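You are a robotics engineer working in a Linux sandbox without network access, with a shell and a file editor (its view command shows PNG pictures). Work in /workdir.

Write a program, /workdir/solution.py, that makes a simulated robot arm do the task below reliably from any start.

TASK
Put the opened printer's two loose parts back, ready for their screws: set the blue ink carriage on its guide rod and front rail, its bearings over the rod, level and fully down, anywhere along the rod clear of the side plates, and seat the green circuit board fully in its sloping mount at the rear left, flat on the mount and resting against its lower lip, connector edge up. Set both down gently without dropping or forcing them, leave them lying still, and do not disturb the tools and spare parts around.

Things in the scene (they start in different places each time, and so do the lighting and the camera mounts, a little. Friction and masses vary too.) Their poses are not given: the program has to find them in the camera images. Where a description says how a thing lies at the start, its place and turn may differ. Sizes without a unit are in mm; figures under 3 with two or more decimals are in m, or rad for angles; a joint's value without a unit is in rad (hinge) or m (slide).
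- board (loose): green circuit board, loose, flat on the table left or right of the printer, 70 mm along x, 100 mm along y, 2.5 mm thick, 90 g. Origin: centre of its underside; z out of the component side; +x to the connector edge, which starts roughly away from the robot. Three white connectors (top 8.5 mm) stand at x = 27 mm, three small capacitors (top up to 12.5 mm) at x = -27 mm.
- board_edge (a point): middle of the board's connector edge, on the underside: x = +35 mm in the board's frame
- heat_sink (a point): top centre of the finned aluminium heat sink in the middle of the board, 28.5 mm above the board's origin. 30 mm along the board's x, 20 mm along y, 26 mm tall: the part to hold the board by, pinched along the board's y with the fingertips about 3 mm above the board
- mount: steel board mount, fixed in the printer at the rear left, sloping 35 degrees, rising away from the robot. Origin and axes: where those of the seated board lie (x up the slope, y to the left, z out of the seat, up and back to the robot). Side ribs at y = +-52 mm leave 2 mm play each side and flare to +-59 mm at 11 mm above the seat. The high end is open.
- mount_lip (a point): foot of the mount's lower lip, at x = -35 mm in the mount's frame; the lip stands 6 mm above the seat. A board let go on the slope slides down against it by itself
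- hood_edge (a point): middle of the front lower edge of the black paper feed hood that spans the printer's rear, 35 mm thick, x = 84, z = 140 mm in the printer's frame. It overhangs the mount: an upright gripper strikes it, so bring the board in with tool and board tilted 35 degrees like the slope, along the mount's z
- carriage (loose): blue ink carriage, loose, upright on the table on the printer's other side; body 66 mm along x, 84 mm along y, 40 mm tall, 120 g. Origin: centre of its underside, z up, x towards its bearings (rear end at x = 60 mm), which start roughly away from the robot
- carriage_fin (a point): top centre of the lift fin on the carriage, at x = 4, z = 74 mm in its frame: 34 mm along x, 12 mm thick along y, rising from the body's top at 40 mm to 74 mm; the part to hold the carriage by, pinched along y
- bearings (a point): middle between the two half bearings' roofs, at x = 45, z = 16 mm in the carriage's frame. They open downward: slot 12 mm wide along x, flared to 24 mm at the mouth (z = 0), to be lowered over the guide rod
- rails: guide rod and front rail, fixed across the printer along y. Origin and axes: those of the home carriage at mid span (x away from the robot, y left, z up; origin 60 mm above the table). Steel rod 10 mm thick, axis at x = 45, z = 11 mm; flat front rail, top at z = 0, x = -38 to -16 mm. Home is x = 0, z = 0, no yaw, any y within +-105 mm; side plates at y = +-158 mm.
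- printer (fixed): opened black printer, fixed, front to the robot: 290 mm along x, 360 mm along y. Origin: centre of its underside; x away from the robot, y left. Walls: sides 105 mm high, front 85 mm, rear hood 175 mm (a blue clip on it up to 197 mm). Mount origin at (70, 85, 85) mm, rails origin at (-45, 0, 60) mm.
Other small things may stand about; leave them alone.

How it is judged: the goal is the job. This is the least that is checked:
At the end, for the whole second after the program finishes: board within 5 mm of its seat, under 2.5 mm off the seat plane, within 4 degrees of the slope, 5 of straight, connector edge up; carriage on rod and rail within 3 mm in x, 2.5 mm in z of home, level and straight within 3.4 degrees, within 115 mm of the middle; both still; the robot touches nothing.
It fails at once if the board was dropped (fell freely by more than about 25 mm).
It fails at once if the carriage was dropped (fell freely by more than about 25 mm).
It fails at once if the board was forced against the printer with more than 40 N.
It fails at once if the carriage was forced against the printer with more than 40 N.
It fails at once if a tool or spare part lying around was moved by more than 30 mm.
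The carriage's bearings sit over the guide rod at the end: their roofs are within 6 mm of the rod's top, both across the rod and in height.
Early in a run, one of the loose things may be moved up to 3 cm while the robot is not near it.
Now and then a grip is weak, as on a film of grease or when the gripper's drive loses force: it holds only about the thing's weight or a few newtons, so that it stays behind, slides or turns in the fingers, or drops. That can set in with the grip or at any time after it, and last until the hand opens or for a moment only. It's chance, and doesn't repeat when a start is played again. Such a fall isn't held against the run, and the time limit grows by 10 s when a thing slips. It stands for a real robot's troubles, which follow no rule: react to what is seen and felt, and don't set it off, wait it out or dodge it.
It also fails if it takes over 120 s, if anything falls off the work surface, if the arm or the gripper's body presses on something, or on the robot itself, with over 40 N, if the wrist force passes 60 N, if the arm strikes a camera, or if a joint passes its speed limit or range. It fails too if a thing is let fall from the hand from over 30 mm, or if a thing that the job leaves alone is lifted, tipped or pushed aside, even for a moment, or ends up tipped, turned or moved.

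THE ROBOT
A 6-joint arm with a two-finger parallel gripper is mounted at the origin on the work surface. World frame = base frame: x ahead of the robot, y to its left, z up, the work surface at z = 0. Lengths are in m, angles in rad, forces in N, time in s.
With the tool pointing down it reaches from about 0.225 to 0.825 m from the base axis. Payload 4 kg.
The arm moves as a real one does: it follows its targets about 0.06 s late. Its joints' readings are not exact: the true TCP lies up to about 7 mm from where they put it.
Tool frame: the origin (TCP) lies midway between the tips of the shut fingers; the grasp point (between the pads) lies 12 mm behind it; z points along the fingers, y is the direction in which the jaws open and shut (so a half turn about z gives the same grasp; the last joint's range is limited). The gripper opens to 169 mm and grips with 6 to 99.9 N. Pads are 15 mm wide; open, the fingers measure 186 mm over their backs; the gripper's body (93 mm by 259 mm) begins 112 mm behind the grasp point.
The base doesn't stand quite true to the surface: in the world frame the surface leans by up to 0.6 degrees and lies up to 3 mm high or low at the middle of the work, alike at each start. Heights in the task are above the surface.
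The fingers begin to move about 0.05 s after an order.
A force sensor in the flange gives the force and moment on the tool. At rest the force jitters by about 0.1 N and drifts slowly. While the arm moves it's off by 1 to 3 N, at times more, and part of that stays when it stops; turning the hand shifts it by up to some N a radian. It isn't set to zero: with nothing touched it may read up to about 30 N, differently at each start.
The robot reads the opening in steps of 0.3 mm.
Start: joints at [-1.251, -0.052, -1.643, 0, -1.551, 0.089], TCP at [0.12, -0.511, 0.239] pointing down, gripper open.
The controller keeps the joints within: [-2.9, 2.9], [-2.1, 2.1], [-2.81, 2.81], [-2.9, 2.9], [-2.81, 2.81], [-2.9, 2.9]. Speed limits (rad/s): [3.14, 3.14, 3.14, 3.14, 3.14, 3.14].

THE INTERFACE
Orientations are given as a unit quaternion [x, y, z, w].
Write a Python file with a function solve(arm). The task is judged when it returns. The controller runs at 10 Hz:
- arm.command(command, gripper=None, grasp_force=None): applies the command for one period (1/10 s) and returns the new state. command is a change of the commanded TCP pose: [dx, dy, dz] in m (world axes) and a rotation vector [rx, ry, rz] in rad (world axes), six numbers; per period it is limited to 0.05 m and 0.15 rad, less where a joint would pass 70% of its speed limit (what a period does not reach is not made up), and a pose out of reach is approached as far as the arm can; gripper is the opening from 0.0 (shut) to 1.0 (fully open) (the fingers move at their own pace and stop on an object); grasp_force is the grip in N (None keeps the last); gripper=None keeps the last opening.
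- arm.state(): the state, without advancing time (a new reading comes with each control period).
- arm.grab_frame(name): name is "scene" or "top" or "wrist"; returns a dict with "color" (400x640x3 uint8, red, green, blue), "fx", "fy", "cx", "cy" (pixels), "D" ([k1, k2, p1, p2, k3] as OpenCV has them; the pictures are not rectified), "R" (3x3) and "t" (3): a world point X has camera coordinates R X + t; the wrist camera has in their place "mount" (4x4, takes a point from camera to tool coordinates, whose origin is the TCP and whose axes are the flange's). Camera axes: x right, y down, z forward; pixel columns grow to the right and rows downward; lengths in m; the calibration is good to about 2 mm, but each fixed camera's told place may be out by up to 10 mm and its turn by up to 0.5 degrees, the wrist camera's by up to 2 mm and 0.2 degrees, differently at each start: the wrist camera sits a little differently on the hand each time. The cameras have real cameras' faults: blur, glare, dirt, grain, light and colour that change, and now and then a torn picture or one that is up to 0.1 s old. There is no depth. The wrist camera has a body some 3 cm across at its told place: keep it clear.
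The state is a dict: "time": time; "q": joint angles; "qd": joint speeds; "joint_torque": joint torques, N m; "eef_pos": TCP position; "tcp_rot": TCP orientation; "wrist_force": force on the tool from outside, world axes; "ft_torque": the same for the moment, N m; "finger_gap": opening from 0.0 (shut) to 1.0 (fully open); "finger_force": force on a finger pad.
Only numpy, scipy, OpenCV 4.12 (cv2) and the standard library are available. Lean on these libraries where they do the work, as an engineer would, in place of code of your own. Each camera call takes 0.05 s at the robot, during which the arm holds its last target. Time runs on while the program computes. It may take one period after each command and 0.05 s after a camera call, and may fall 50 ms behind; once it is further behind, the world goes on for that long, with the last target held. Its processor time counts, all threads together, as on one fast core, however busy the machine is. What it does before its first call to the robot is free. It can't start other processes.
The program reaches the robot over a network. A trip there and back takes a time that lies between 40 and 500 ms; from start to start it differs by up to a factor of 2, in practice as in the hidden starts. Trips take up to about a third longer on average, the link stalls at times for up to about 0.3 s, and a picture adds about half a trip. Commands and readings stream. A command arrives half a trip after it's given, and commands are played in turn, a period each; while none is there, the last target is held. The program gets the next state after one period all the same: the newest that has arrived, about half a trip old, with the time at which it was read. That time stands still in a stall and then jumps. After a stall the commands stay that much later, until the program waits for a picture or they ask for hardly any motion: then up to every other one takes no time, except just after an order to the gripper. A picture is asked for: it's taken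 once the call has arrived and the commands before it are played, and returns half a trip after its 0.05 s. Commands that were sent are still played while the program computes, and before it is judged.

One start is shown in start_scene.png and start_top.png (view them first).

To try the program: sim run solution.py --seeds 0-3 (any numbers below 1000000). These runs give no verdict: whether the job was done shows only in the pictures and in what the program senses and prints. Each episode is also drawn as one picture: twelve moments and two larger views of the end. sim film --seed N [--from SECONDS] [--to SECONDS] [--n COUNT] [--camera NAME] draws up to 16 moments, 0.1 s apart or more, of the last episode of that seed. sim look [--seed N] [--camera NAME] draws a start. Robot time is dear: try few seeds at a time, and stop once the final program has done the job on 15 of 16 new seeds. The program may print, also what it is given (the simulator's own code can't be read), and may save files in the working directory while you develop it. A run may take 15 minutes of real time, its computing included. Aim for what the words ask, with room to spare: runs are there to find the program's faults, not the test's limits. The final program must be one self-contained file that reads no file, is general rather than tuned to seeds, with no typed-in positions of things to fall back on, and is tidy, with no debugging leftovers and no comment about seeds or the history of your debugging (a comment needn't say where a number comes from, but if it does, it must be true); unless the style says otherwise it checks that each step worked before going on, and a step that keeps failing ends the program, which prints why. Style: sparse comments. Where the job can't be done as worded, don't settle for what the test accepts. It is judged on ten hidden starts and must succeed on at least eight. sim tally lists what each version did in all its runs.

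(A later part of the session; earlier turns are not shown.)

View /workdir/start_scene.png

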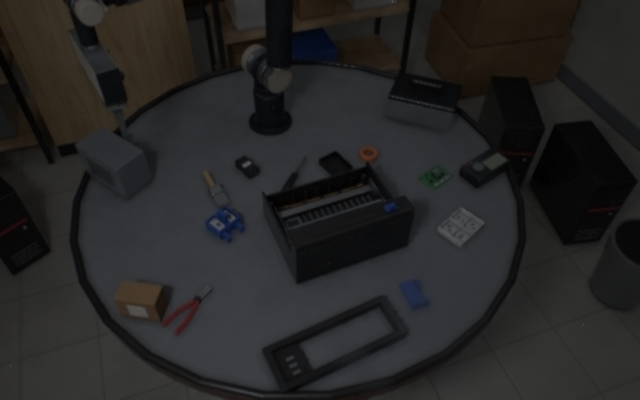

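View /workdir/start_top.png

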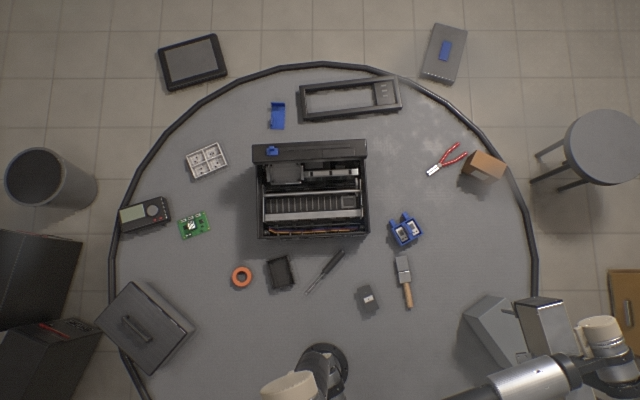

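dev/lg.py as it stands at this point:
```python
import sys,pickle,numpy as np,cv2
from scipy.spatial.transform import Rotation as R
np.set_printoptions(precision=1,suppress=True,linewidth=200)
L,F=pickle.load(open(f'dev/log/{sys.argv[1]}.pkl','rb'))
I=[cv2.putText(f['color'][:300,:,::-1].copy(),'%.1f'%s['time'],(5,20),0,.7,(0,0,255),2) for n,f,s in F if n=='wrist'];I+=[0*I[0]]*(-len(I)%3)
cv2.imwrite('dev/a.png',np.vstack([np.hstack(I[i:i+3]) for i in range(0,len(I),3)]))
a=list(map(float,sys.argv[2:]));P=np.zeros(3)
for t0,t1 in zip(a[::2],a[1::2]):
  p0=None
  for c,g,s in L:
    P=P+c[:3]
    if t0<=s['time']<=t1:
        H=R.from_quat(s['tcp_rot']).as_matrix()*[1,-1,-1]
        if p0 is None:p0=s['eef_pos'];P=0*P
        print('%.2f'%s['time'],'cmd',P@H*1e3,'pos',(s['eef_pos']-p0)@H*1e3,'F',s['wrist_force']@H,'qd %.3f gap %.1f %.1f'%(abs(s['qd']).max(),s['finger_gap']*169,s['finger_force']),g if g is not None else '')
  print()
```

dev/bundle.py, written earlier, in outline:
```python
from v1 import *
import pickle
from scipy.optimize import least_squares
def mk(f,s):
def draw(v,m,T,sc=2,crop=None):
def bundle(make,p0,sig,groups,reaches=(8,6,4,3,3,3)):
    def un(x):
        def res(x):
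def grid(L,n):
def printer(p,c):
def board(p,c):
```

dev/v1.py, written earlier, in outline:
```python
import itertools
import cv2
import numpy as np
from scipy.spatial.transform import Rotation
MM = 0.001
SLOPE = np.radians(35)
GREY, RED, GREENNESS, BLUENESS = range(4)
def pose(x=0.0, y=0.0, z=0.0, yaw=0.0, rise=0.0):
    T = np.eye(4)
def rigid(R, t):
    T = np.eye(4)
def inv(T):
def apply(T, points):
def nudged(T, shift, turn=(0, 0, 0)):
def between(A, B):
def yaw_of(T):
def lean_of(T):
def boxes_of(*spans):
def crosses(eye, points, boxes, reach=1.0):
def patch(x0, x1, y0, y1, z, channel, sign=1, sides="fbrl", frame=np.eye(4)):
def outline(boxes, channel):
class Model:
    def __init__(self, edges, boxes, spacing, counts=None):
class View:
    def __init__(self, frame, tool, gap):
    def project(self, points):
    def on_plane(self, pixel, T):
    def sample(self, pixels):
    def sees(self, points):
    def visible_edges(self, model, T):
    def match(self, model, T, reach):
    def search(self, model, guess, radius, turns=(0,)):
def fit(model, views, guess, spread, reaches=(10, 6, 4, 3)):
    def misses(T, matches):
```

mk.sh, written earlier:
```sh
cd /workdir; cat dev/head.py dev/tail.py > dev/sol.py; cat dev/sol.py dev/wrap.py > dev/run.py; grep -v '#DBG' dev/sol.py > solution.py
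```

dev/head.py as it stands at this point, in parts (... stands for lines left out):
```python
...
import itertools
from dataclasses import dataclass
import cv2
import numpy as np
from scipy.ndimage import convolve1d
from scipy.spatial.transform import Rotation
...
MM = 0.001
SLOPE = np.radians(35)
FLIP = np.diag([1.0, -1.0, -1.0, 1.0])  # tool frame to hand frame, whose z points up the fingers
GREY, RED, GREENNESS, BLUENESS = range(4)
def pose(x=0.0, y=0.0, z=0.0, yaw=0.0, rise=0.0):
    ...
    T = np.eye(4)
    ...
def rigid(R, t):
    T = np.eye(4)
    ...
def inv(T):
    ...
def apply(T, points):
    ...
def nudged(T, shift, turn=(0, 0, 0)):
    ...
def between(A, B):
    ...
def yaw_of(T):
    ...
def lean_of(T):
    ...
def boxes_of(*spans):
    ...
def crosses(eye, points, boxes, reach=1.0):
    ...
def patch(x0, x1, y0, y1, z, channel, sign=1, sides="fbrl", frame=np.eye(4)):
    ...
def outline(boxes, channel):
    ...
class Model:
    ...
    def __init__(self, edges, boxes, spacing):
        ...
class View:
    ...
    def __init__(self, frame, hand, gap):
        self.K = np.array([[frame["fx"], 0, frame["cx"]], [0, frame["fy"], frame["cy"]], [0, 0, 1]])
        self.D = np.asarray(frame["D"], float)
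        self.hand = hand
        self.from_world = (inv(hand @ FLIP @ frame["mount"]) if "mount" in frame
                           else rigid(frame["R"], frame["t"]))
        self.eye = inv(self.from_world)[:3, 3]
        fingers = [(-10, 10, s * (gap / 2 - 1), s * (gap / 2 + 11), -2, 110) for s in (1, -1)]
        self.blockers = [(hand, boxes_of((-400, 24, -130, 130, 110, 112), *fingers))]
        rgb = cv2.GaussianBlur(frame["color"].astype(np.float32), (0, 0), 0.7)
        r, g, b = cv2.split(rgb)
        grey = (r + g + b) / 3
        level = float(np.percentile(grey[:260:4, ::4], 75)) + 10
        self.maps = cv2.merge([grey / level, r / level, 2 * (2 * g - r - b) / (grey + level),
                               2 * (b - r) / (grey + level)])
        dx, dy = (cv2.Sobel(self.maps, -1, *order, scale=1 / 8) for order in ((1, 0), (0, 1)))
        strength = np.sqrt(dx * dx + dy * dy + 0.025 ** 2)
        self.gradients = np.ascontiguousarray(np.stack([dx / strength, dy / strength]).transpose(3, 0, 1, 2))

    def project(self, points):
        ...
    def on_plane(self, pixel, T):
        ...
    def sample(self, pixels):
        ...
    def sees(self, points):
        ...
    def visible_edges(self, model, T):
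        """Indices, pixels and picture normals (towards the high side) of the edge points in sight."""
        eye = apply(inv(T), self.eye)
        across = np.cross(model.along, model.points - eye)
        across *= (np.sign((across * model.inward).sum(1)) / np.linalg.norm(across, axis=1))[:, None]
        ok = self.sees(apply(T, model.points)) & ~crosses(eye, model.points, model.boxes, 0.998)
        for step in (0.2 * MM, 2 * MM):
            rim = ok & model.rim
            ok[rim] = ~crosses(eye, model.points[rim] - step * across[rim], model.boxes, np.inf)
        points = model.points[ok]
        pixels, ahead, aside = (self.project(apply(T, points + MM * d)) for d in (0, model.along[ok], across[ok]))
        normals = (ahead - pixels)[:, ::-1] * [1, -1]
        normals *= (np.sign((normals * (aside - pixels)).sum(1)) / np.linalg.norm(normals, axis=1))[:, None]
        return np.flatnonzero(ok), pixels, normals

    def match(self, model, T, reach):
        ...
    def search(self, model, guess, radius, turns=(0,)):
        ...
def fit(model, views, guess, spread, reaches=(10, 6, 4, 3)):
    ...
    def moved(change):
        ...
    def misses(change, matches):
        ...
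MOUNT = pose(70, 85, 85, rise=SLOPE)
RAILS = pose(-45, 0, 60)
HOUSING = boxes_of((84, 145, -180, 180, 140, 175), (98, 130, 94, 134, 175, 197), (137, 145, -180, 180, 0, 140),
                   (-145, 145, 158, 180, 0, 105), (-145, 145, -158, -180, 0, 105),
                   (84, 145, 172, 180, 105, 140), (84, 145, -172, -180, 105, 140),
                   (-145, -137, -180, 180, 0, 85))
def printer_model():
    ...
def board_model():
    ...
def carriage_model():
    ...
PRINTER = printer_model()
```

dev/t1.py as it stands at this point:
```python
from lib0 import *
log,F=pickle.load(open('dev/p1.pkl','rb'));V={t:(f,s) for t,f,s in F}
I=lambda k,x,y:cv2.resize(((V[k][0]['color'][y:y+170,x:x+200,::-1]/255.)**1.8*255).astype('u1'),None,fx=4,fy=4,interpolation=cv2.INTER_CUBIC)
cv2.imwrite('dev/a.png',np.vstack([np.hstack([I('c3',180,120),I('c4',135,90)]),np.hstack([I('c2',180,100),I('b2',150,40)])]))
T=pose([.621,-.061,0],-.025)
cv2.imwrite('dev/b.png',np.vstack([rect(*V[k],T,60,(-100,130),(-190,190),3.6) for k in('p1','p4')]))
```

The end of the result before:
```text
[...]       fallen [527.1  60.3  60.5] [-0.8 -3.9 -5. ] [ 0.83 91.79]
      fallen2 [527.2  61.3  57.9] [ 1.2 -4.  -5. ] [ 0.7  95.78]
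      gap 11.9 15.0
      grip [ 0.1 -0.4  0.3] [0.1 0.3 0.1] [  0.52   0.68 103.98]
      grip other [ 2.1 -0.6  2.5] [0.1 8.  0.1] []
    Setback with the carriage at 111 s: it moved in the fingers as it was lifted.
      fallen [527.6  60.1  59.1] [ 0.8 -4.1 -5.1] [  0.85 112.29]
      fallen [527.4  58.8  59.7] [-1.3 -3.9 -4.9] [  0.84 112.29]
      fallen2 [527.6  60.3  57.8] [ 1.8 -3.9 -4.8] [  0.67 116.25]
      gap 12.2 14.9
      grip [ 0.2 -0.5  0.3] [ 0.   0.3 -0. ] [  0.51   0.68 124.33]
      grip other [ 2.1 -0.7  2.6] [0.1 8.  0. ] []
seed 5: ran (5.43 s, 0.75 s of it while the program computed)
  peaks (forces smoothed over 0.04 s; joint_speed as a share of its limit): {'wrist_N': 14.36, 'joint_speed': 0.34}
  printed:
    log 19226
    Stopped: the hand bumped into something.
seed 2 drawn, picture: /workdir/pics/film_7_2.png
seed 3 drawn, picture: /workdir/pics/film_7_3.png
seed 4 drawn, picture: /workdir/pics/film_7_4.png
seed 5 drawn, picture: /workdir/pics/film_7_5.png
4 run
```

```bash
cd /workdir; python3 dev/lg.py 40290 21 24.5; python3 - <<'E'
import pickle,numpy as np
from scipy.spatial.transform import Rotation as R
np.set_printoptions(precision=2,suppress=True,linewidth=200)
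L,F=pickle.load(open('dev/log/19226.pkl','rb'))
for c,g,s in L:print('%.2f'%s['time'],c[:3]*1e3,s['eef_pos']*1e3,s['wrist_force']@R.from_quat(s['tcp_rot']).as_matrix(),s['qd'])
E
cat > dev/d1.py <<'E'
from sol import *
import pickle
from bundle import draw,grid
def mk(f,s):
    v=View(f,rigid(Rotation.from_quat(s['tcp_rot']).as_matrix(),s['eef_pos'])@FLIP,s['finger_gap']*169);v.im=f['color'];v.t=s['time'];return v
def load(k):return [mk(f,s) for n,f,s in pickle.load(open(f'dev/log/{k}.pkl','rb'))[1] if n=='wrist']
def at(V,t):return min(V,key=lambda v:abs(v.t-t))
if __name__=='__main__':
    V=load('00680');P=pose(569,59.2,-4.8,np.radians(-4.6))
    L=[draw(at(V,t),CARRIAGE.model,P@RAILS,4,800) for t in(67.7,74.8)]
    v=at(V,59);L+=[draw(v,CARRIAGE.model,v.hand@inv(CARRIAGE.handle),4,800)]
    v=at(V,35.5);L+=[draw(v,BOARD.model,v.hand@inv(BOARD.handle),3,800)]
    cv2.imwrite('dev/a.png',grid(L,2))
E
python3 dev/d1.py
```

View /workdir/dev/a.png

```text
21.07 cmd [0. 0. 0.] pos [0. 0. 0.] F [ 0.4 -0.  -1.6] qd 0.002 gap 19.8 15.0 
21.18 cmd [ 0.3  0.  -1.3] pos [-0.1  0.  -0.2] F [ 0.3 -0.  -1.9] qd 0.011 gap 19.8 15.0 
21.25 cmd [ 0.7  0.  -3. ] pos [-0.   0.2 -0.5] F [ 0.4 -0.2 -1.7] qd 0.020 gap 19.8 15.0 
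21.33 cmd [ 1.2  0.  -5.1] pos [ 0.2  0.3 -1.2] F [ 0.3 -0.1 -1.9] qd 0.032 gap 19.8 15.0 
21.47 cmd [ 1.7  0.  -7.1] pos [ 0.7  0.3 -3.2] F [ 0.7  0.4 -1.7] qd 0.049 gap 19.8 15.0 
21.57 cmd [ 2.2  0.  -8.9] pos [ 1.1  0.1 -4.8] F [ 0.5  0.2 -1.5] qd 0.048 gap 19.8 15.0 
21.68 cmd [  2.5   0.1 -10.1] pos [ 1.6  0.1 -7. ] F [ 0.8 -0.  -1.5] qd 0.057 gap 19.8 15.0 
21.78 cmd [  2.7   0.1 -10.9] pos [ 2.   0.1 -9. ] F [ 0.8  0.1 -1.9] qd 0.052 gap 19.8 15.0 
21.87 cmd [  2.7   0.1 -11.1] pos [  2.3   0.  -10.3] F [ 0.8 -0.3 -1.9] qd 0.036 gap 19.8 15.0 
21.98 cmd [  2.7   0.1 -11.1] pos [  2.6   0.  -11.5] F [ 0.6 -0.2 -1.8] qd 0.024 gap 19.8 15.0 
22.07 cmd [  2.7   0.1 -11.1] pos [  2.8   0.1 -12. ] F [ 0.7  0.2 -2.1] qd 0.008 gap 19.8 15.0 
22.18 cmd [  2.7   0.1 -11.1] pos [  2.9   0.1 -12.2] F [ 0.7  0.  -1.8] qd 0.003 gap 19.8 15.0 
22.27 cmd [  2.7   0.1 -12.3] pos [  2.9   0.1 -12.1] F [ 0.7  0.1 -1.8] qd 0.002 gap 19.8 15.0 
22.33 cmd [  2.6   0.1 -13.5] pos [  2.9   0.1 -12.1] F [ 0.5  0.  -1.8] qd 0.002 gap 19.8 15.0 
22.48 cmd [  2.6   0.1 -14.5] pos [  3.    0.1 -12.6] F [ 0.7 -0.1 -1.1] qd 0.024 gap 19.8 15.0 
22.54 cmd [  2.5   0.1 -15.3] pos [  2.9   0.1 -13.2] F [ 0.9 -0.1 -1.4] qd 0.022 gap 19.8 15.0 
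22.66 cmd [  2.5   0.1 -16.1] pos [  2.8   0.1 -14.5] F [ 0.9 -0.1 -1.8] qd 0.029 gap 19.8 15.0 
22.77 cmd [  2.5   0.1 -16.7] pos [  2.7   0.1 -15.7] F [ 0.8  0.1 -2.1] qd 0.022 gap 19.8 15.0 
22.88 cmd [  2.4   0.1 -17.2] pos [  2.7   0.1 -16.6] F [ 0.6 -0.3 -0.1] qd 0.018 gap 19.8 15.0 
22.97 cmd [  2.4   0.1 -17.6] pos [  2.9   0.2 -16.9] F [ 0.6 -0.5  2.5] qd 0.023 gap 19.8 15.0 
23.08 cmd [  2.5   0.1 -15.6] pos [  3.2   0.2 -17.4] F [ 0.9 -0.6  3.5] qd 0.014 gap 19.8 15.0 
23.18 cmd [  2.5   0.1 -15.6] pos [  3.5   0.1 -17.9] F [ 1.8 -0.9  4.3] qd 0.012 gap 19.8 15.0 
23.27 cmd [  2.5   0.1 -15.6] pos [  3.6   0.2 -18. ] F [ 1.4 -0.4  2.9] qd 0.007 gap 19.8 15.0 
23.38 cmd [  2.5   0.1 -15.6] pos [  4.    0.2 -17.4] F [ 1.2  0.1 -2. ] qd 0.016 gap 19.8 15.0 
23.46 cmd [  2.5   0.1 -15.6] pos [  3.6  -0.  -17.4] F [ 0.8  0.  -2.3] qd 0.010 gap 19.8 15.0 
23.57 cmd [  2.5   0.1 -15.6] pos [  3.6  -0.1 -17.2] F [ 0.9  0.2 -2.4] qd 0.006 gap 19.8 15.0 
24.10 cmd [  2.5   0.1 -15.6] pos [  2.9   0.2 -16.5] F [ 1.  -0.  -2.1] qd 0.001 gap 19.8 15.0 0.22485207100591717
24.20 cmd [  2.5   0.1 -15.6] pos [  2.8   0.2 -16.5] F [ 1.1  0.  -2.4] qd 0.002 gap 19.8 15.0 
24.30 cmd [  2.5   0.1 -15.6] pos [  3.    0.2 -16.4] F [ 1.3  0.2 -1.3] qd 0.004 gap 26.9 0.0 
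24.41 cmd [  2.5   0.1 -15.6] pos [  3.    0.2 -16.4] F [ 1.5  0.3 -1.5] qd 0.003 gap 36.8 0.0 

0.00 [0. 0. 0.] [ 121.18 -509.99  237.  ] [10.18  0.42  1.92] [ 0.  0. -0. -0.  0. -0.]
0.07 [0. 0. 0.] [ 121.22 -509.97  236.99] [10.23  0.44  1.69] [-0.  0. -0.  0.  0. -0.]
0.12 [0. 0. 0.] [ 121.23 -509.99  237.  ] [10.18  0.32  2.09] [ 0.  0.  0.  0. -0. -0.]
1.59 [0. 0. 0.] [ 121.26 -510.01  237.04] [10.33  0.5   2.1 ] [ 0. -0.  0. -0.  0.  0.]
1.69 [ 2.59  3.38 -0.08] [ 121.25 -509.99  237.04] [10.35  0.56  2.02] [ 0. -0.  0. -0.  0.  0.]
1.79 [ 7.78 10.15 -0.24] [ 121.22 -510.    237.03] [10.28  0.53  2.03] [ 0.  0.  0. -0.  0.  0.]
1.89 [12.97 16.92 -0.39] [ 121.24 -510.01  237.02] [10.27  0.73  1.85] [ 0. -0. -0. -0.  0. -0.]
1.98 [18.16 23.68 -0.55] [ 122.39 -509.88  237.92] [10.85  0.74  1.39] [ 0.06 -0.08 -0.04 -0.    0.05  0.04]
2.10 [20.76 27.07 -0.63] [ 128.46 -502.88  238.43] [11.54  0.66  0.97] [ 0.22 -0.27 -0.25 -0.01  0.04 -0.05]
2.22 [20.76 27.07 -0.63] [ 141.5  -485.32  238.13] [11.44  2.9   2.06] [ 0.41 -0.45 -0.43 -0.03  0.09 -0.05]
2.27 [20.76 27.07 -0.63] [ 149.57 -474.96  238.01] [11.19  3.42  2.1 ] [ 0.51 -0.54 -0.49  0.01  0.08 -0.06]
2.36 [20.76 27.07 -0.63] [ 165.96 -452.44  237.84] [10.54  4.05  2.08] [ 0.56 -0.55 -0.49 -0.    0.1  -0.02]
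2.48 [20.76 27.07 -0.63] [ 190.82 -419.55  237.33] [11.3   4.38  2.78] [ 0.71 -0.58 -0.48 -0.01  0.07  0.  ]
2.54 [20.76 27.07 -0.63] [ 203.11 -404.38  237.3 ] [  8.32 -10.91   1.97] [ 0.47 -0.37 -0.28  0.03  0.06 -0.23]
2.69 [20.76 27.07 -0.63] [ 229.03 -369.68  236.33] [9.29 5.69 2.1 ] [ 0.82 -0.48 -0.37  0.01  0.06  0.11]
2.79 [20.76 27.07 -0.63] [ 250.31 -342.    235.74] [8.89 5.48 2.63] [ 0.82 -0.42 -0.32 -0.03  0.06  0.15]
2.88 [20.76 27.07 -0.63] [ 267.25 -319.52  235.29] [7.23 7.51 3.05] [ 0.85 -0.37 -0.28 -0.04  0.06  0.18]
2.99 [20.76 27.07 -0.63] [ 291.27 -287.92  234.57] [8.44 9.04 2.09] [ 0.89 -0.28 -0.22 -0.05  0.09  0.21]
3.09 [20.76 27.07 -0.63] [ 311.96 -260.7   233.93] [6.03 9.2  3.22] [ 0.91 -0.21 -0.17 -0.06  0.11  0.23]
3.19 [20.76 27.07 -0.63] [ 332.77 -233.25  233.32] [7.16 9.88 1.95] [ 0.89 -0.13 -0.12 -0.06  0.14  0.21]
3.27 [20.76 27.07 -0.63] [ 348.12 -212.89  232.82] [ 3.88 10.33  1.12] [ 0.88 -0.08 -0.09 -0.06  0.16  0.21]
3.39 [20.76 27.07 -0.63] [ 373.85 -179.06  232.06] [ 4.55 10.91  4.07] [ 0.84  0.01 -0.03 -0.06  0.2   0.17]
3.47 [20.76 27.07 -0.63] [ 389.23 -158.68  232.08] [ 0.74 12.42  3.04] [ 0.8   0.07  0.   -0.06  0.22  0.14]
3.62 [-41.98 -54.34   2.19] [ 418.65 -117.89  228.81] [-0.18 12.49  4.53] [ 0.73  0.17  0.05 -0.05  0.26  0.07]
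3.68 [-41.98 -54.34   2.19] [432.08 -99.78 227.97] [ 1.16 10.92  3.93] [ 0.68  0.22  0.09 -0.05  0.28  0.02]
3.79 [-41.98 -54.34   2.19] [452.96 -72.2  227.17] [ 0.46 14.37  4.04] [ 0.55  0.26  0.13 -0.04  0.27 -0.04]
```

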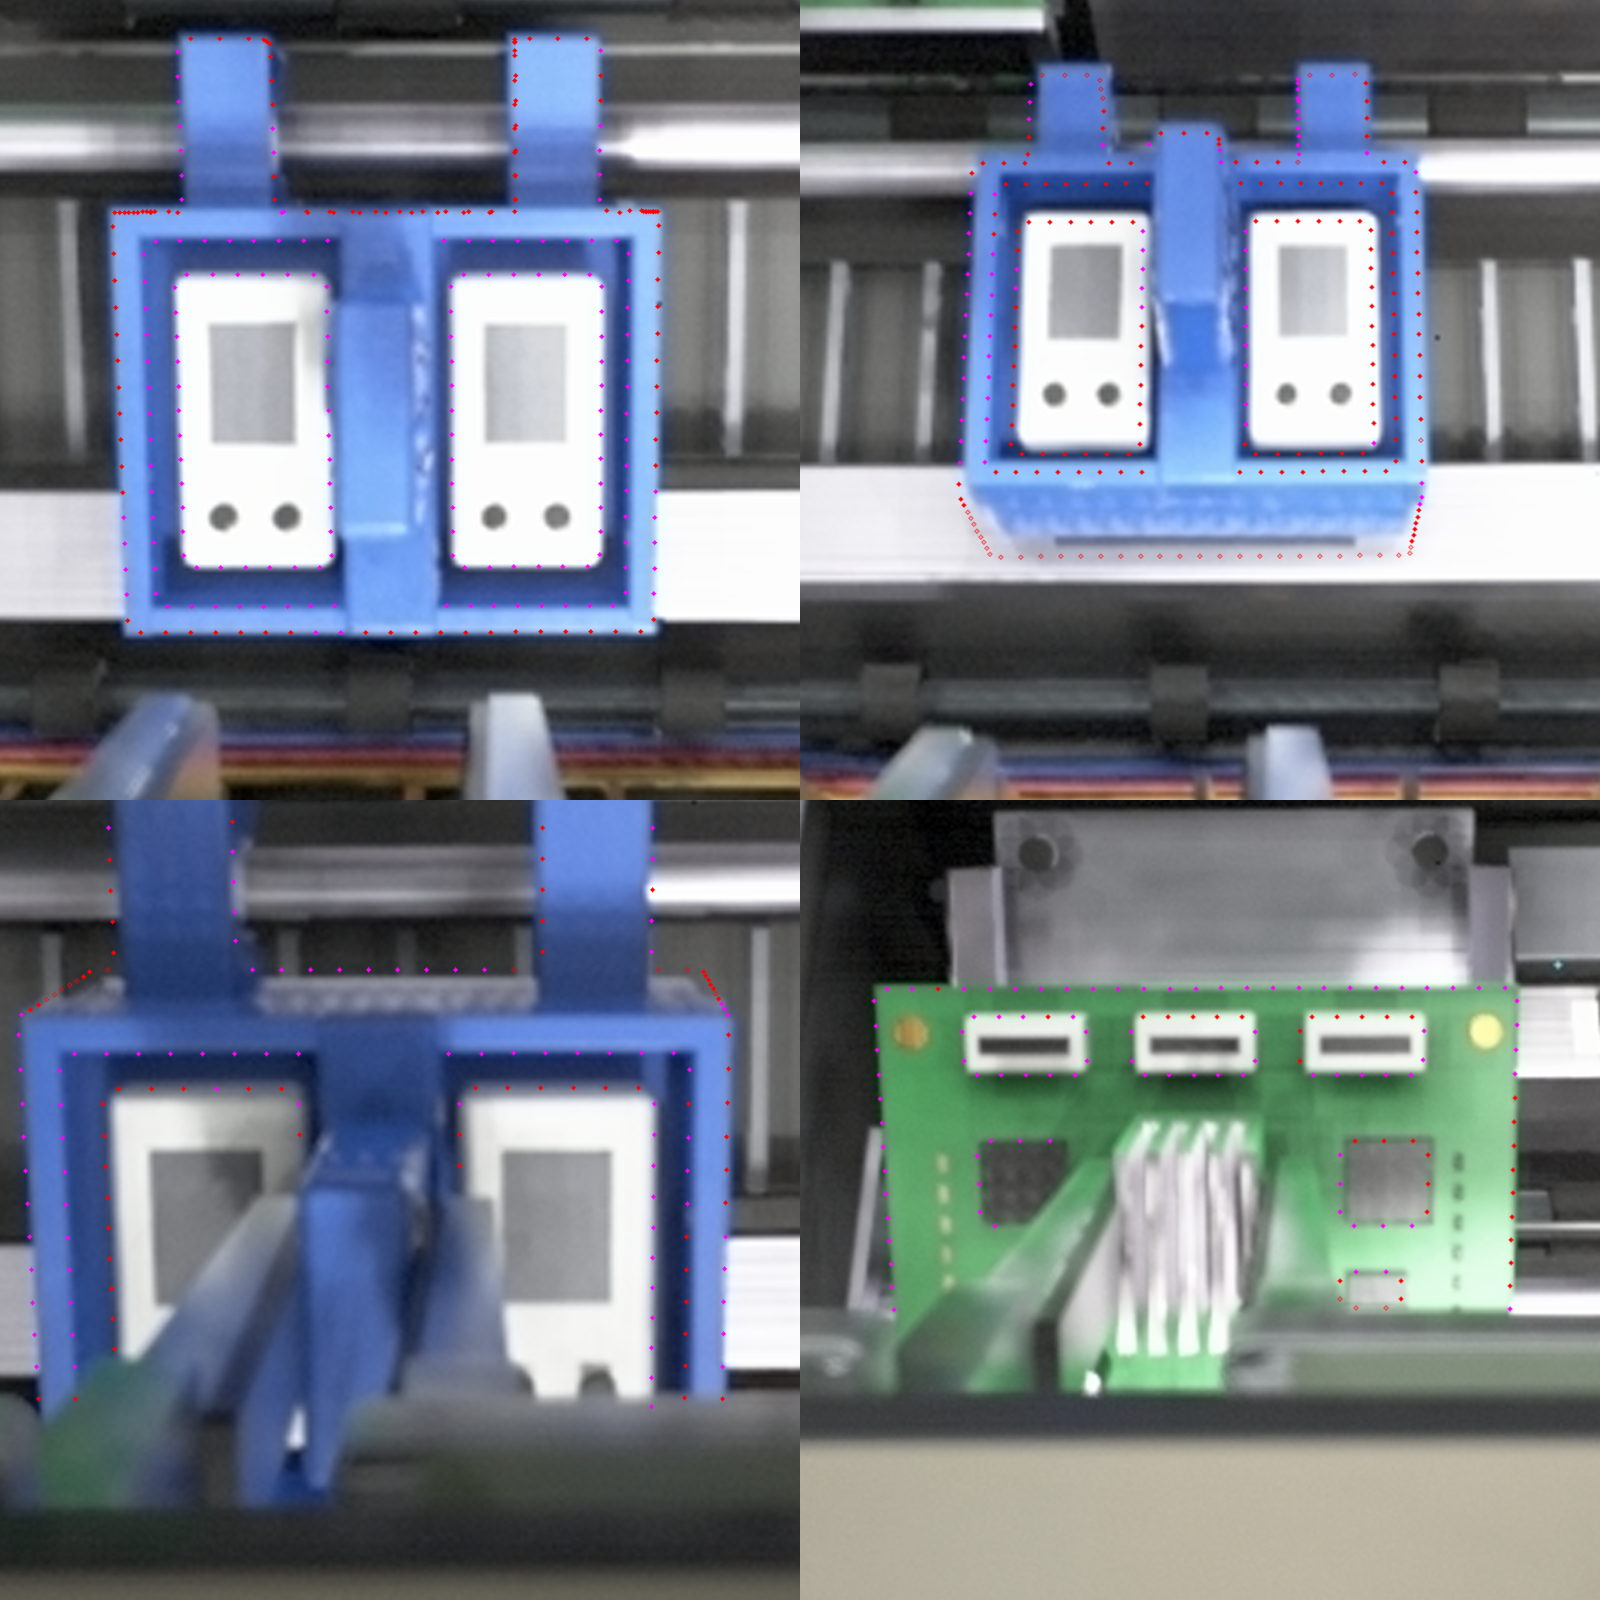

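```bash
cd /workdir; export OMP_NUM_THREADS=1 OPENBLAS_NUM_THREADS=1; cat > dev/d2.py <<'E'
from d1 import *
np.set_printoptions(precision=1,suppress=True,linewidth=200)
def setmaps(v,gam,norm):
    rgb=cv2.GaussianBlur(255*(v.im.astype('f4')/255)**gam,(0,0),.7);r,g,b=cv2.split(rgb);grey=(r+g+b)/3
    level=float(np.percentile(grey[:260:4,::4],75))+10/gam**2
    d=(grey+level)/2 if norm else level
    v.maps=cv2.merge([grey/level,r/level,(2*g-r-b)/d,(b-r)/d])
D={'12508':([13.7,17.6],[33.7,36.9],0),'03338':([15.6,18.6,21.1],[38.9,41.9,43.7],15),'40290':([15.5,18.3,20.8],[38.1,42,43.7],0),'00680':([31.7,35.5,38.1],[55.9,59.1,60.9],0)}
VV={k:load(k) for k in D}
for gam,norm in((1,1),(1,0),(1.5,0),(2.2,0)):
  print(gam,norm)
  for i,part in enumerate((BOARD,CARRIAGE)):
    o=''
    for k,d in D.items():
        r=[];a=d[2]*i
        for t in d[i]:
            v=at(VV[k],t);setmaps(v,gam,norm);G=v.hand@inv(part.handle@pose(z=a/9)@pivot(a))
            T,q=fit(part.model,[v],v.search(part.model,G,6)[0],(4,2,4,.2,.2,.7),(6,4,3));r.append('%.1f/%d'%((inv(G)@T)[2,3]*1e3,q*100))
        o+=' '.join(r)+'  |  '
    print('  ',o)
E
python3 dev/d2.py
```

```text
1 1
   0.6/99 1.7/95  |  0.3/99 2.1/88 1.8/93  |  0.8/92 3.6/85 1.2/83  |  0.2/96 2.7/83 2.5/97  |  
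   0.2/59 -1.9/73  |  -1.4/78 0.7/87 -0.2/82  |  -2.4/70 -1.2/72 -0.4/70  |  -0.6/72 -0.3/61 0.4/59  |  
1 0
   -0.3/96 0.5/99  |  -0.3/96 0.6/90 0.2/94  |  -0.5/93 0.3/90 -0.5/94  |  -0.1/95 1.1/97 0.7/93  |  
   0.1/61 -2.1/70  |  -1.9/76 -0.6/91 -0.7/92  |  -2.2/73 -1.9/69 -1.6/72  |  -0.6/68 0.3/62 0.1/63  |  
1.5 0
   -0.8/91 0.1/96  |  -0.7/92 -0.0/92 -0.5/92  |  -1.2/90 -0.6/83 -1.0/81  |  -0.4/91 0.5/92 -0.1/94  |  
   -0.6/65 -1.9/69  |  -2.1/80 -1.1/85 -1.0/92  |  -2.0/65 -1.8/70 -2.0/72  |  -0.9/72 -0.1/65 -0.3/63  |  
2.2 0
   -1.2/86 -0.1/93  |  -1.0/91 -0.5/90 -0.9/91  |  -1.6/86 -1.1/82 -1.4/79  |  -0.8/90 0.2/90 -0.7/91  |  
   -0.9/61 -1.4/72  |  -2.1/74 -1.5/85 -1.2/86  |  -1.6/50 -2.4/71 -2.7/69  |  -1.3/63 -0.1/62 -0.5/60  |
```

```bash
cd /workdir; export OMP_NUM_THREADS=1 OPENBLAS_NUM_THREADS=1; python3 - <<'E'
s=open('dev/head.py').read()
a=s.index("        self.maps = ");b=s.index("        dx, dy =")
s=s[:a]+"        self.maps = cv2.merge([grey, r, 2 * g - r - b, b - r]) / level\n"+s[b:]
s=s.replace("""        across = np.cross(model.along, model.points - eye)
        across *= (np.sign((across * model.inward).sum(1)) / np.linalg.norm(across, axis=1))[:, None]
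        ok = self.sees(""","""        rays = model.points - eye
        across = np.cross(model.along, rays / np.linalg.norm(rays, axis=1)[:, None])
        broadside = np.linalg.norm(across, axis=1)
        across *= (np.sign((across * model.inward).sum(1)) / broadside)[:, None]
        ok = (broadside > 0.4) & self.sees(""")
open('dev/head.py','w').write(s)
E
sh dev/mk.sh; cat > dev/b2.py <<'E'
from d1 import *
import v1
from scipy.optimize import least_squares
np.set_printoptions(precision=1,suppress=True,linewidth=200)
def printer(p,c):
    E=patch(-83,-61,-150,150,60,GREY,sides='fb')+patch(-p.rr,p.rr,-130,140,71,GREY,sides='fb')
    E+=patch(p.bx0,p.bx1,p.by0,15,p.bz,GREY,sides='fbr')
    for y in(p.y1,p.y2,p.y3):E+=patch(p.px0,p.px1,y-p.pw,y+p.pw,p.pz,GREY,-1)
    for k in range(-4,7):E+=patch(-45,-20,k*p.rs-p.rw,k*p.rs+p.rw,p.rz,GREY,sides='rl')
    E+=patch(p.cx0,p.cx1,p.cy0,p.cy1,p.cz,GREY)
    E+=patch(-90,28,-p.sy,p.sy,p.sz,GREY,sides='rl')
    E+=patch(26,p.mx,-p.my,p.my,p.mz,GREY,sides='brl',frame=MOUNT)+patch(p.lx,-35,-48,48,6,GREY,sides='f',frame=MOUNT)+patch(-22,18,-p.wy,p.wy,p.wz,GREY,sides='rl',frame=MOUNT)
    return v1.Model(E,HOUSING[:1],7,c)
PP=dict(rr=5,bx0=52.3,bx1=75.1,by0=-157.7,bz=71.7,pz=72,y1=-2.2,y2=-66.4,y3=-130.7,px0=56.7,px1=72.2,pw=4.6,rs=20,rw=1.8,rz=49.3,cx0=-53.7,cx1=-13,cy0=-145,cy1=-94,cz=50,sy=162,sz=87,mx=37.1,my=53,mz=-5,lx=-39.4,wy=60,wz=12.6)
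def board(p,c):
    E=patch(-35,35,-50,50,2.5,GREENNESS)
    for y in(p.y1,0,-p.y1):E+=patch(27-p.cx,27+p.cx,y-p.cy,y+p.cy,8.5,RED)
    E+=patch(p.ax0,p.ax1,p.ay0,p.ay1,p.az,GREY,-1)+patch(p.ax0,p.ax1,p.by0,p.by1,p.az,GREY,-1)+patch(p.dx0,p.dx1,p.dy0,p.dy1,p.az,GREY,-1)
    return v1.Model(E,BOARD.model.boxes,4,c)
BP=dict(y1=25.7,cx=4.5,cy=9.4,ax0=-3,ax1=11,ay0=21,ay1=34.8,by0=-36.3,by1=-22.4,az=4,dx0=-16.7,dx1=-10.6,dy0=-32.3,dy1=-22.5)
def carriage(p,c):
    B=[(-13,21,-6,6,40,74),(33,60,p.y0,p.y1,16,p.z1),(33,60,-p.y0,-p.y1,16,p.z1)]
    E=outline(boxes_of((-33,33,-42,42,p.z0,40),*B),BLUENESS);B+=[(-33,33,-42,42,p.z0,25),(-33,33,-6,6,25,40)]
    for s in(1,-1):
        E+=patch(p.cx0,p.cx1,s*p.cy0,s*p.cy1,p.cz,RED)+patch(-p.ix,p.ix,s*7,s*p.iy,40,GREY,-1,sides='fb'+'rl'[s>0])+patch(p.lx0,p.lx1,s*p.ly0,s*p.ly1,p.cz,GREY,-1)
        B+=[(s*29.5,s*33,-42,42,25,40),(-33,33,s*38.5,s*42,25,40)]
    return v1.Model(E,boxes_of(*B),4,c)
CP=dict(y0=20,y1=33.6,z0=4,z1=25,cx0=-23.2,cx1=23.2,cy0=9.8,cy1=33.6,cz=34.7,ix=28.7,iy=37.6,lx0=-3.5,lx1=15,ly0=15.3,ly1=28.3)
def build(i,x,c):return (printer,board,carriage)[i](type('P',(),dict(zip((PP,BP,CP)[i],x))),c)
X0=[np.array(list(d.values()),float) for d in(PP,BP,CP)];CN=[build(i,X0[i],None).counts for i in range(3)]
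r=np.radians
# printer, board, carriage poses; times: printer only, board on table, carriage on table, board home, carriage home, board held, carriage held
R={'12508':(pose(618.5,94,-4,r(5.2)),pose(536.3,-382.2,0,r(-2.4)),pose(473.4,413.9,1,r(9.6)),[4.8],[7.7],[27.7],[25],[43.2],[17.6],[36.9]),
'03338':(pose(562.4,-37.2,-5,r(-.8)),pose(595.5,307.2,0,r(-7)),pose(583,-276.5,-1,r(-12.8)),[4.6],[7,8.5],[30.4,31.9],[27.6],[50.1],[18.6,21.1],[]),
'40290':(pose(595.8,87.6,-3,r(4.7)),pose(360.4,365.4,2,r(11.8)),pose(336.7,-378.5,1.5,r(-1.6)),[4.6],[7,8.4],[29.8,31.1],[26.3],[50.2,52.2,56.5],[18.3,20.8],[42,43.7]),
'00680':(pose(570,58.9,-5,r(-4.6)),pose(524.1,-279.5,-2.5,r(-14.5)),pose(453.8,327.6,-.7,r(-8.7)),[4.9],[7.7,9.3],[47.1,48.6],[44.4],[67.7,70.6,74.8],[35.5,38.1],[59.1,60.9]),
'p1':(pose(609.6,-57.6,-2,r(.1)),pose(525,-332.3,2.3,r(34.4)),pose(409.9,352.9,2.4,r(10.5)),[13.8,15.2,18,20,21.4],[5.2,6.7,7.9,9.7],[28.9,32.1,34.8],[],[],[],[])}
sig=[]
def new(s):
    k=len(sig);sig.extend(s);return np.arange(k,len(sig))
MI=[new([3]*len(x)) for x in X0]
def d6(x):return nudged(np.eye(4),x[:3]*1e-3,x[3:]*1e-3)
O=[]
for k,(P,B,C,*tt) in R.items():
    V=load(k) if k!='p1' else [mk(f,s) for t,f,s in pickle.load(open('dev/p1.pkl','rb'))[1][1:]]
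    cam=new([1.2]*3+[2.5]*3);ip,ib,ic=[new([9,9,9,5,5,50]) for _ in range(3)];hb=new([.1,2,.05,.5,.5,20]);hc=new([.7,5,.05,.5,.5,10]);gb,gc=[new([3,3,3,3,5,5]) for _ in range(2)]
    for kind,ts in enumerate(tt):
        for t in ts:
            v=at(V,t);dv=new([.7,.7,.5,.7,.7,.7]);add=lambda m,*ch,bl=[]:O.append((v,m,cam,dv,ch,v.blockers+bl,k,t))
            if kind==0:add(0,(P,ip))
            if kind==1:add(1,(B,ib))
            if kind==2:add(2,(C,ic))
            if kind in(3,4):
                pt=(BOARD,CARRIAGE)[kind-3];add(0,(P,ip),bl=[(P@pt.home,pt.model.boxes),(P@MOUNT,BOARD.model.boxes)]);add(kind-2,(P,ip),(pt.home,(hb,hc)[kind-3]))
            if kind in(5,6):
                pt=(BOARD,CARRIAGE)[kind-5];G=v.hand@inv(pt.handle);add(0,(P,ip),bl=[(G,pt.model.boxes)]);add(kind-4,(G,(gb,gc)[kind-5]))
sig=np.array(sig,float);x=np.zeros(len(sig))
def Tof(o,x):
    v,m,cam,dv,ch=o[:5];T=inv(v.from_world)@d6(x[cam]+x[dv])@v.from_world
    for A,i in ch:T=T@A@d6(x[i])
    return T
for reach in(7,6,5,4,3,3,3,3):
    M=[build(i,X0[i]+x[MI[i]],CN[i]) for i in range(3)]
    dP=[[build(i,X0[i]+x[MI[i]]+e*.01,CN[i]).points for e in np.eye(len(X0[i]))] for i in range(3)]
    H=np.diag(sig**-2);g=x/sig**2;Q=[[],[],[]]
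    for o in O:
        v,m=o[:2];v.blockers=o[5];T=Tof(o,x);i,p,n,ok=v.match(M[m],T,reach)
        f=lambda T,P:((v.project(apply(T,P[i]))-p)*n).sum(1)
        e=f(T,M[m].points);idx=np.concatenate([o[2],o[3]]+[c[1] for c in o[4]]);J=[f(T,P)-e for P in dP[m]]
        for j in idx:y=x.copy();y[j]+=.01;J.append(f(Tof(o,y),M[m].points)-e)
        J=np.array(J).T*100;idx=np.r_[MI[m],idx];w=ok/(1+(e/(reach*.35))**2)**2*(1 if o[6]!='p1' else .4)
        H[np.ix_(idx,idx)]+=(J.T*w)@J;g[idx]+=(J.T*w)@e;Q[m].append(np.mean(ok&(abs(e)<1.3)))
    x-=np.linalg.solve(H,g);print([round(np.mean(q),3) for q in Q])
for i,d in enumerate((PP,BP,CP)):print({k:round(float(a),1) for k,a in zip(d,X0[i]+x[MI[i]])})
for o in O:
    v,m=o[:2];v.blockers=o[5];T=Tof(o,x);T2,q=fit(M[m],[v],T,SEATED if len(o[4])>1 else UPRIGHT,(6,4,3));s,w=between(np.eye(4),inv(T)@T2)
    print(o[6],o[7],'PBC'[m],'home' if len(o[4])>1 else '',s*1e3,np.degrees(w),round(q,2),x[o[4][-1][1]] if len(o[4])>1 else '')
E
python3 dev/b2.py
```

```text
[np.float64(0.591), np.float64(0.752), np.float64(0.712)]
[np.float64(0.852), np.float64(0.973), np.float64(0.928)]
[np.float64(0.88), np.float64(0.977), np.float64(0.936)]
[np.float64(0.891), np.float64(0.978), np.float64(0.936)]
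[np.float64(0.895), np.float64(0.977), np.float64(0.935)]
[np.float64(0.894), np.float64(0.976), np.float64(0.933)]
[np.float64(0.89), np.float64(0.975), np.float64(0.931)]
[np.float64(0.887), np.float64(0.974), np.float64(0.931)]
{'rr': 5.1, 'bx0': 52.4, 'bx1': 74.7, 'by0': -157.1, 'bz': 71.6, 'pz': 73.2, 'y1': -2.1, 'y2': -66.1, 'y3': -130.0, 'px0': 55.8, 'px1': 71.8, 'pw': 5.1, 'rs': 19.9, 'rw': 1.7, 'rz': 47.9, 'cx0': -53.1, 'cx1': -13.1, 'cy0': -144.6, 'cy1': -94.4, 'cz': 48.8, 'sy': 161.6, 'sz': 84.6, 'mx': 36.9, 'my': 53.1, 'mz': -7.3, 'lx': -39.5, 'wy': 60.2, 'wz': 10.4}
{'y1': 25.9, 'cx': 4.3, 'cy': 9.2, 'ax0': -2.9, 'ax1': 11.1, 'ay0': 20.7, 'ay1': 34.5, 'by0': -37.0, 'by1': -22.9, 'az': 4.7, 'dx0': -16.8, 'dx1': -10.7, 'dy0': -32.9, 'dy1': -22.9}
{'y0': 18.9, 'y1': 33.0, 'z0': 9.1, 'z1': 25.4, 'cx0': -22.9, 'cx1': 23.1, 'cy0': 9.8, 'cy1': 33.3, 'cz': 35.0, 'ix': 28.8, 'iy': 37.6, 'lx0': -3.7, 'lx1': 15.7, 'ly0': 14.7, 'ly1': 28.2}
12508 4.8 P  [-0.  -0.  -0.1] [-0.   0.  -0.1] 0.83 
12508 7.7 B  [ 0. -0. -0.] [ 0.  0. -0.] 1.0 
12508 27.7 C  [-0. -0.  0.] [ 0.  0. -0.] 1.0 
12508 25 P  [ 0.2  0.  -0.1] [-0.1 -0.  -0.1] 0.95 
12508 25 B home [-0.1 -0.1  0.8] [0.5 0.4 0.1] 0.97 [-0.2 -2.1  0.   0.   0.  -2.9]
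12508 43.2 P  [-0.1 -0.  -0.1] [-0.   0.1 -0. ] 0.82 
12508 43.2 C home [0.2 0.1 0.5] [ 0.1 -0.2 -0. ] 0.99 [-0.1 -0.6  0.   0.  -0.   2.1]
12508 17.6 P  [ 0.2 -0.1 -0.3] [-0.1 -0.  -0.1] 0.92 
12508 17.6 B  [0. 0. 0.] [ 0. -0. -0.] 1.0 
12508 36.9 P  [-0.   0.   0.1] [-0.  0.  0.] 0.9 
12508 36.9 C  [-0. -0.  0.] [-0.   0.1 -0. ] 0.87 
03338 4.6 P  [-0.   0.1  0.1] [ 0.1  0.  -0. ] 0.85 
03338 7 B  [ 0. -0.  0.] [-0.  0.  0.] 1.0 
03338 8.5 B  [-0.  0. -0.] [-0.  0. -0.] 0.98 
03338 30.4 C  [-0.1  0.1 -0.3] [0.1 0.2 0. ] 0.97 
03338 31.9 C  [-0.  -0.   0.1] [0.  0.1 0. ] 0.95 
03338 27.6 P  [ 0.  -0.   0.2] [-0.1  0.1 -0.1] 0.78 
03338 27.6 B home [-0.1  0.  -0.2] [0.1 0.9 0. ] 1.0 [-0.1 -1.3  0.   0.   0.  -2.6]
03338 50.1 P  [-0.1 -0.  -0. ] [-0.   0.1 -0. ] 0.74 
03338 50.1 C home [ 0.8  0.2 -0.2] [ 0.4 -1.3  0. ] 1.0 [ 0.6 -0.1  0.   0.  -0.1  1.1]
03338 18.6 P  [-0.1 -0.1 -0. ] [0.  0.1 0. ] 0.82 
03338 18.6 B  [0.  0.  0.1] [-0. -0. -0.] 0.91 
03338 21.1 P  [-0.3  0.3  0.7] [0.2 0.  0.2] 0.99 
03338 21.1 B  [-0.  -0.  -0.1] [-0.  0.  0.] 0.96 
40290 4.6 P  [ 0.   0.  -0.1] [ 0.1  0.1 -0.1] 0.86 
40290 7 B  [ 0. -0.  0.] [-0.  0.  0.] 1.0 
40290 8.4 B  [-0.  0. -0.] [-0.  0. -0.] 1.0 
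40290 29.8 C  [-0.  0. -0.] [0.1 0.1 0. ] 0.97 
40290 31.1 C  [-0.  0. -0.] [ 0.   0.1 -0. ] 0.99 
40290 26.3 P  [-0.2  0.1  0.5] [ 0.1  0.1 -0. ] 0.9 
40290 26.3 B home [-0.1  0.  -0.3] [-0.2  0.4  0. ] 1.0 [-0.1  1.1 -0.  -0.   0.  -1.4]
40290 50.2 P  [ 0.  -0.  -0.1] [-0.1  0.  -0. ] 0.85 
40290 50.2 C home [0.1 0.1 1.2] [ 0.2 -0.1 -0. ] 1.0 [-0.3 -0.2  0.   0.  -0.1 -2.6]
40290 52.2 P  [ 0.  -0.  -0.1] [-0.  0. -0.] 0.85 
40290 52.2 C home [0.2 0.2 1.3] [ 0.5 -0.3 -0. ] 1.0 [-0.3 -0.2  0.   0.  -0.1 -2.6]
40290 56.5 P  [-0.   0.2 -0.1] [0.1 0.  0. ] 0.94 
40290 56.5 C home [ 0.4 -0.1 -0.1] [-0.1 -0.6 -0.1] 0.98 [-0.3 -0.2  0.   0.  -0.1 -2.6]
40290 18.3 P  [-0.1  0.1 -0.3] [0.  0.1 0. ] 0.96 
40290 18.3 B  [ 0.1 -0.1  0.4] [-0.1  0.   0. ] 0.93 
40290 20.8 P  [-0.1 -0.1  0.3] [0.1 0.  0.1] 0.92 
40290 20.8 B  [-0.1  0.  -0.4] [ 0.   0.1 -0. ] 0.99 
40290 42 P  [-0.  0.  0.] [-0.  0.  0.] 0.89 
40290 42 C  [0.1 0.  0. ] [ 0. -0. -0.] 0.88 
40290 43.7 P  [0.1 0.  0.1] [-0.1 -0.1  0. ] 0.87 
40290 43.7 C  [-0.1  0.  -0.2] [0. 0. 0.] 0.89 
00680 4.9 P  [ 0. -0. -0.] [-0.  0. -0.] 0.93 
00680 7.7 B  [-0.  0. -0.] [0. 0. 0.] 1.0 
00680 9.3 B  [-0. -0. -0.] [ 0.  0. -0.] 0.98 
00680 47.1 C  [-0.   0.  -0.1] [-0.  0.  0.] 1.0 
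00680 48.6 C  [-0.  -0.   0.1] [-0.   0.1 -0. ] 0.99 
00680 44.4 P  [0.1 0.  0.2] [ 0.  -0.1 -0. ] 0.8 
00680 44.4 B home [-0.1  0.  -0.6] [-0.1  0.9  0. ] 1.0 [-0.1  0.3 -0.  -0.   0.  -0.9]
00680 67.7 P  [-0.1  0.  -0.2] [0.  0.1 0. ] 0.91 
00680 67.7 C home [0.2 0.  1.1] [ 0.2 -0.2 -0. ] 0.99 [-0.3 -0.   0.   0.  -0.1  0.5]
00680 70.6 P  [-0.1  0.  -0.2] [0.1 0.1 0. ] 0.87 
00680 70.6 C home [ 0.5 -0.2  1.7] [-0.2 -0.6 -0. ] 1.0 [-0.3 -0.   0.   0.  -0.1  0.5]
00680 74.8 P  [ 0.   0.1 -0.4] [0.1 0.2 0.1] 0.82 
00680 74.8 C home [-0.4 -0.   1.1] [ 0.1 -0.2  0.1] 0.92 [-0.3 -0.   0.   0.  -0.1  0.5]
00680 35.5 P  [ 0.1 -0.3 -0.4] [-0.  -0.1  0. ] 0.83 
00680 35.5 B  [0.1 0.  0.2] [-0.  0.  0.] 0.92 
00680 38.1 P  [0.1 0.1 0.2] [-0.  -0.1 -0. ] 0.96 
00680 38.1 B  [-0.1 -0.  -0.1] [ 0.  0. -0.] 0.93 
00680 59.1 P  [-0.1  0.1 -0. ] [-0.   0.1  0. ] 0.97 
00680 59.1 C  [ 0.1 -0.   0.1] [ 0.   0.  -0.1] 0.85 
00680 60.9 P  [ 0.1 -0.1 -0.1] [-0.1 -0.   0. ] 0.91 
00680 60.9 C  [0.  0.1 0. ] [ 0. -0. -0.] 0.86 
p1 13.8 P  [-0.2 -0.1  1.2] [-0.1  0.1 -0.1] 0.88 
p1 15.2 P  [-0.3 -0.   0.3] [-0.1  0.3  0. ] 0.91 
p1 18 P  [ 0.2 -0.  -0.1] [-0.  -0.2 -0. ] 0.98 
p1 20 P  [ 0.8  0.6 -1.7] [ 0.2 -0.   0.1] 0.95 
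p1 21.4 P  [ 0.3 -0.1 -0.7] [ 0.3 -0.   0.1] 0.93 
p1 5.2 B  [ 0.1 -0.2  1.6] [-0. -0.  0.] 0.99 
p1 6.7 B  [ 0.  -0.1  0.2] [-0.   0.   0.1] 0.99 
p1 7.9 B  [-0.   0.  -0.3] [-0. -0.  0.] 0.99 
p1 9.7 B  [ 0.1  0.1 -0.2] [ 0.  -0.1 -0.1] 0.92 
p1 28.9 C  [ 0.2 -0.1  0.8] [-0.   0.  -0.5] 0.71 
p1 32.1 C  [ 0.3 -0.  -1.1] [-0.1  0.1  0. ] 0.9 
p1 34.8 C  [ 0.   0.4 -1.1] [ 0.1 -0.   0.3] 0.75
```

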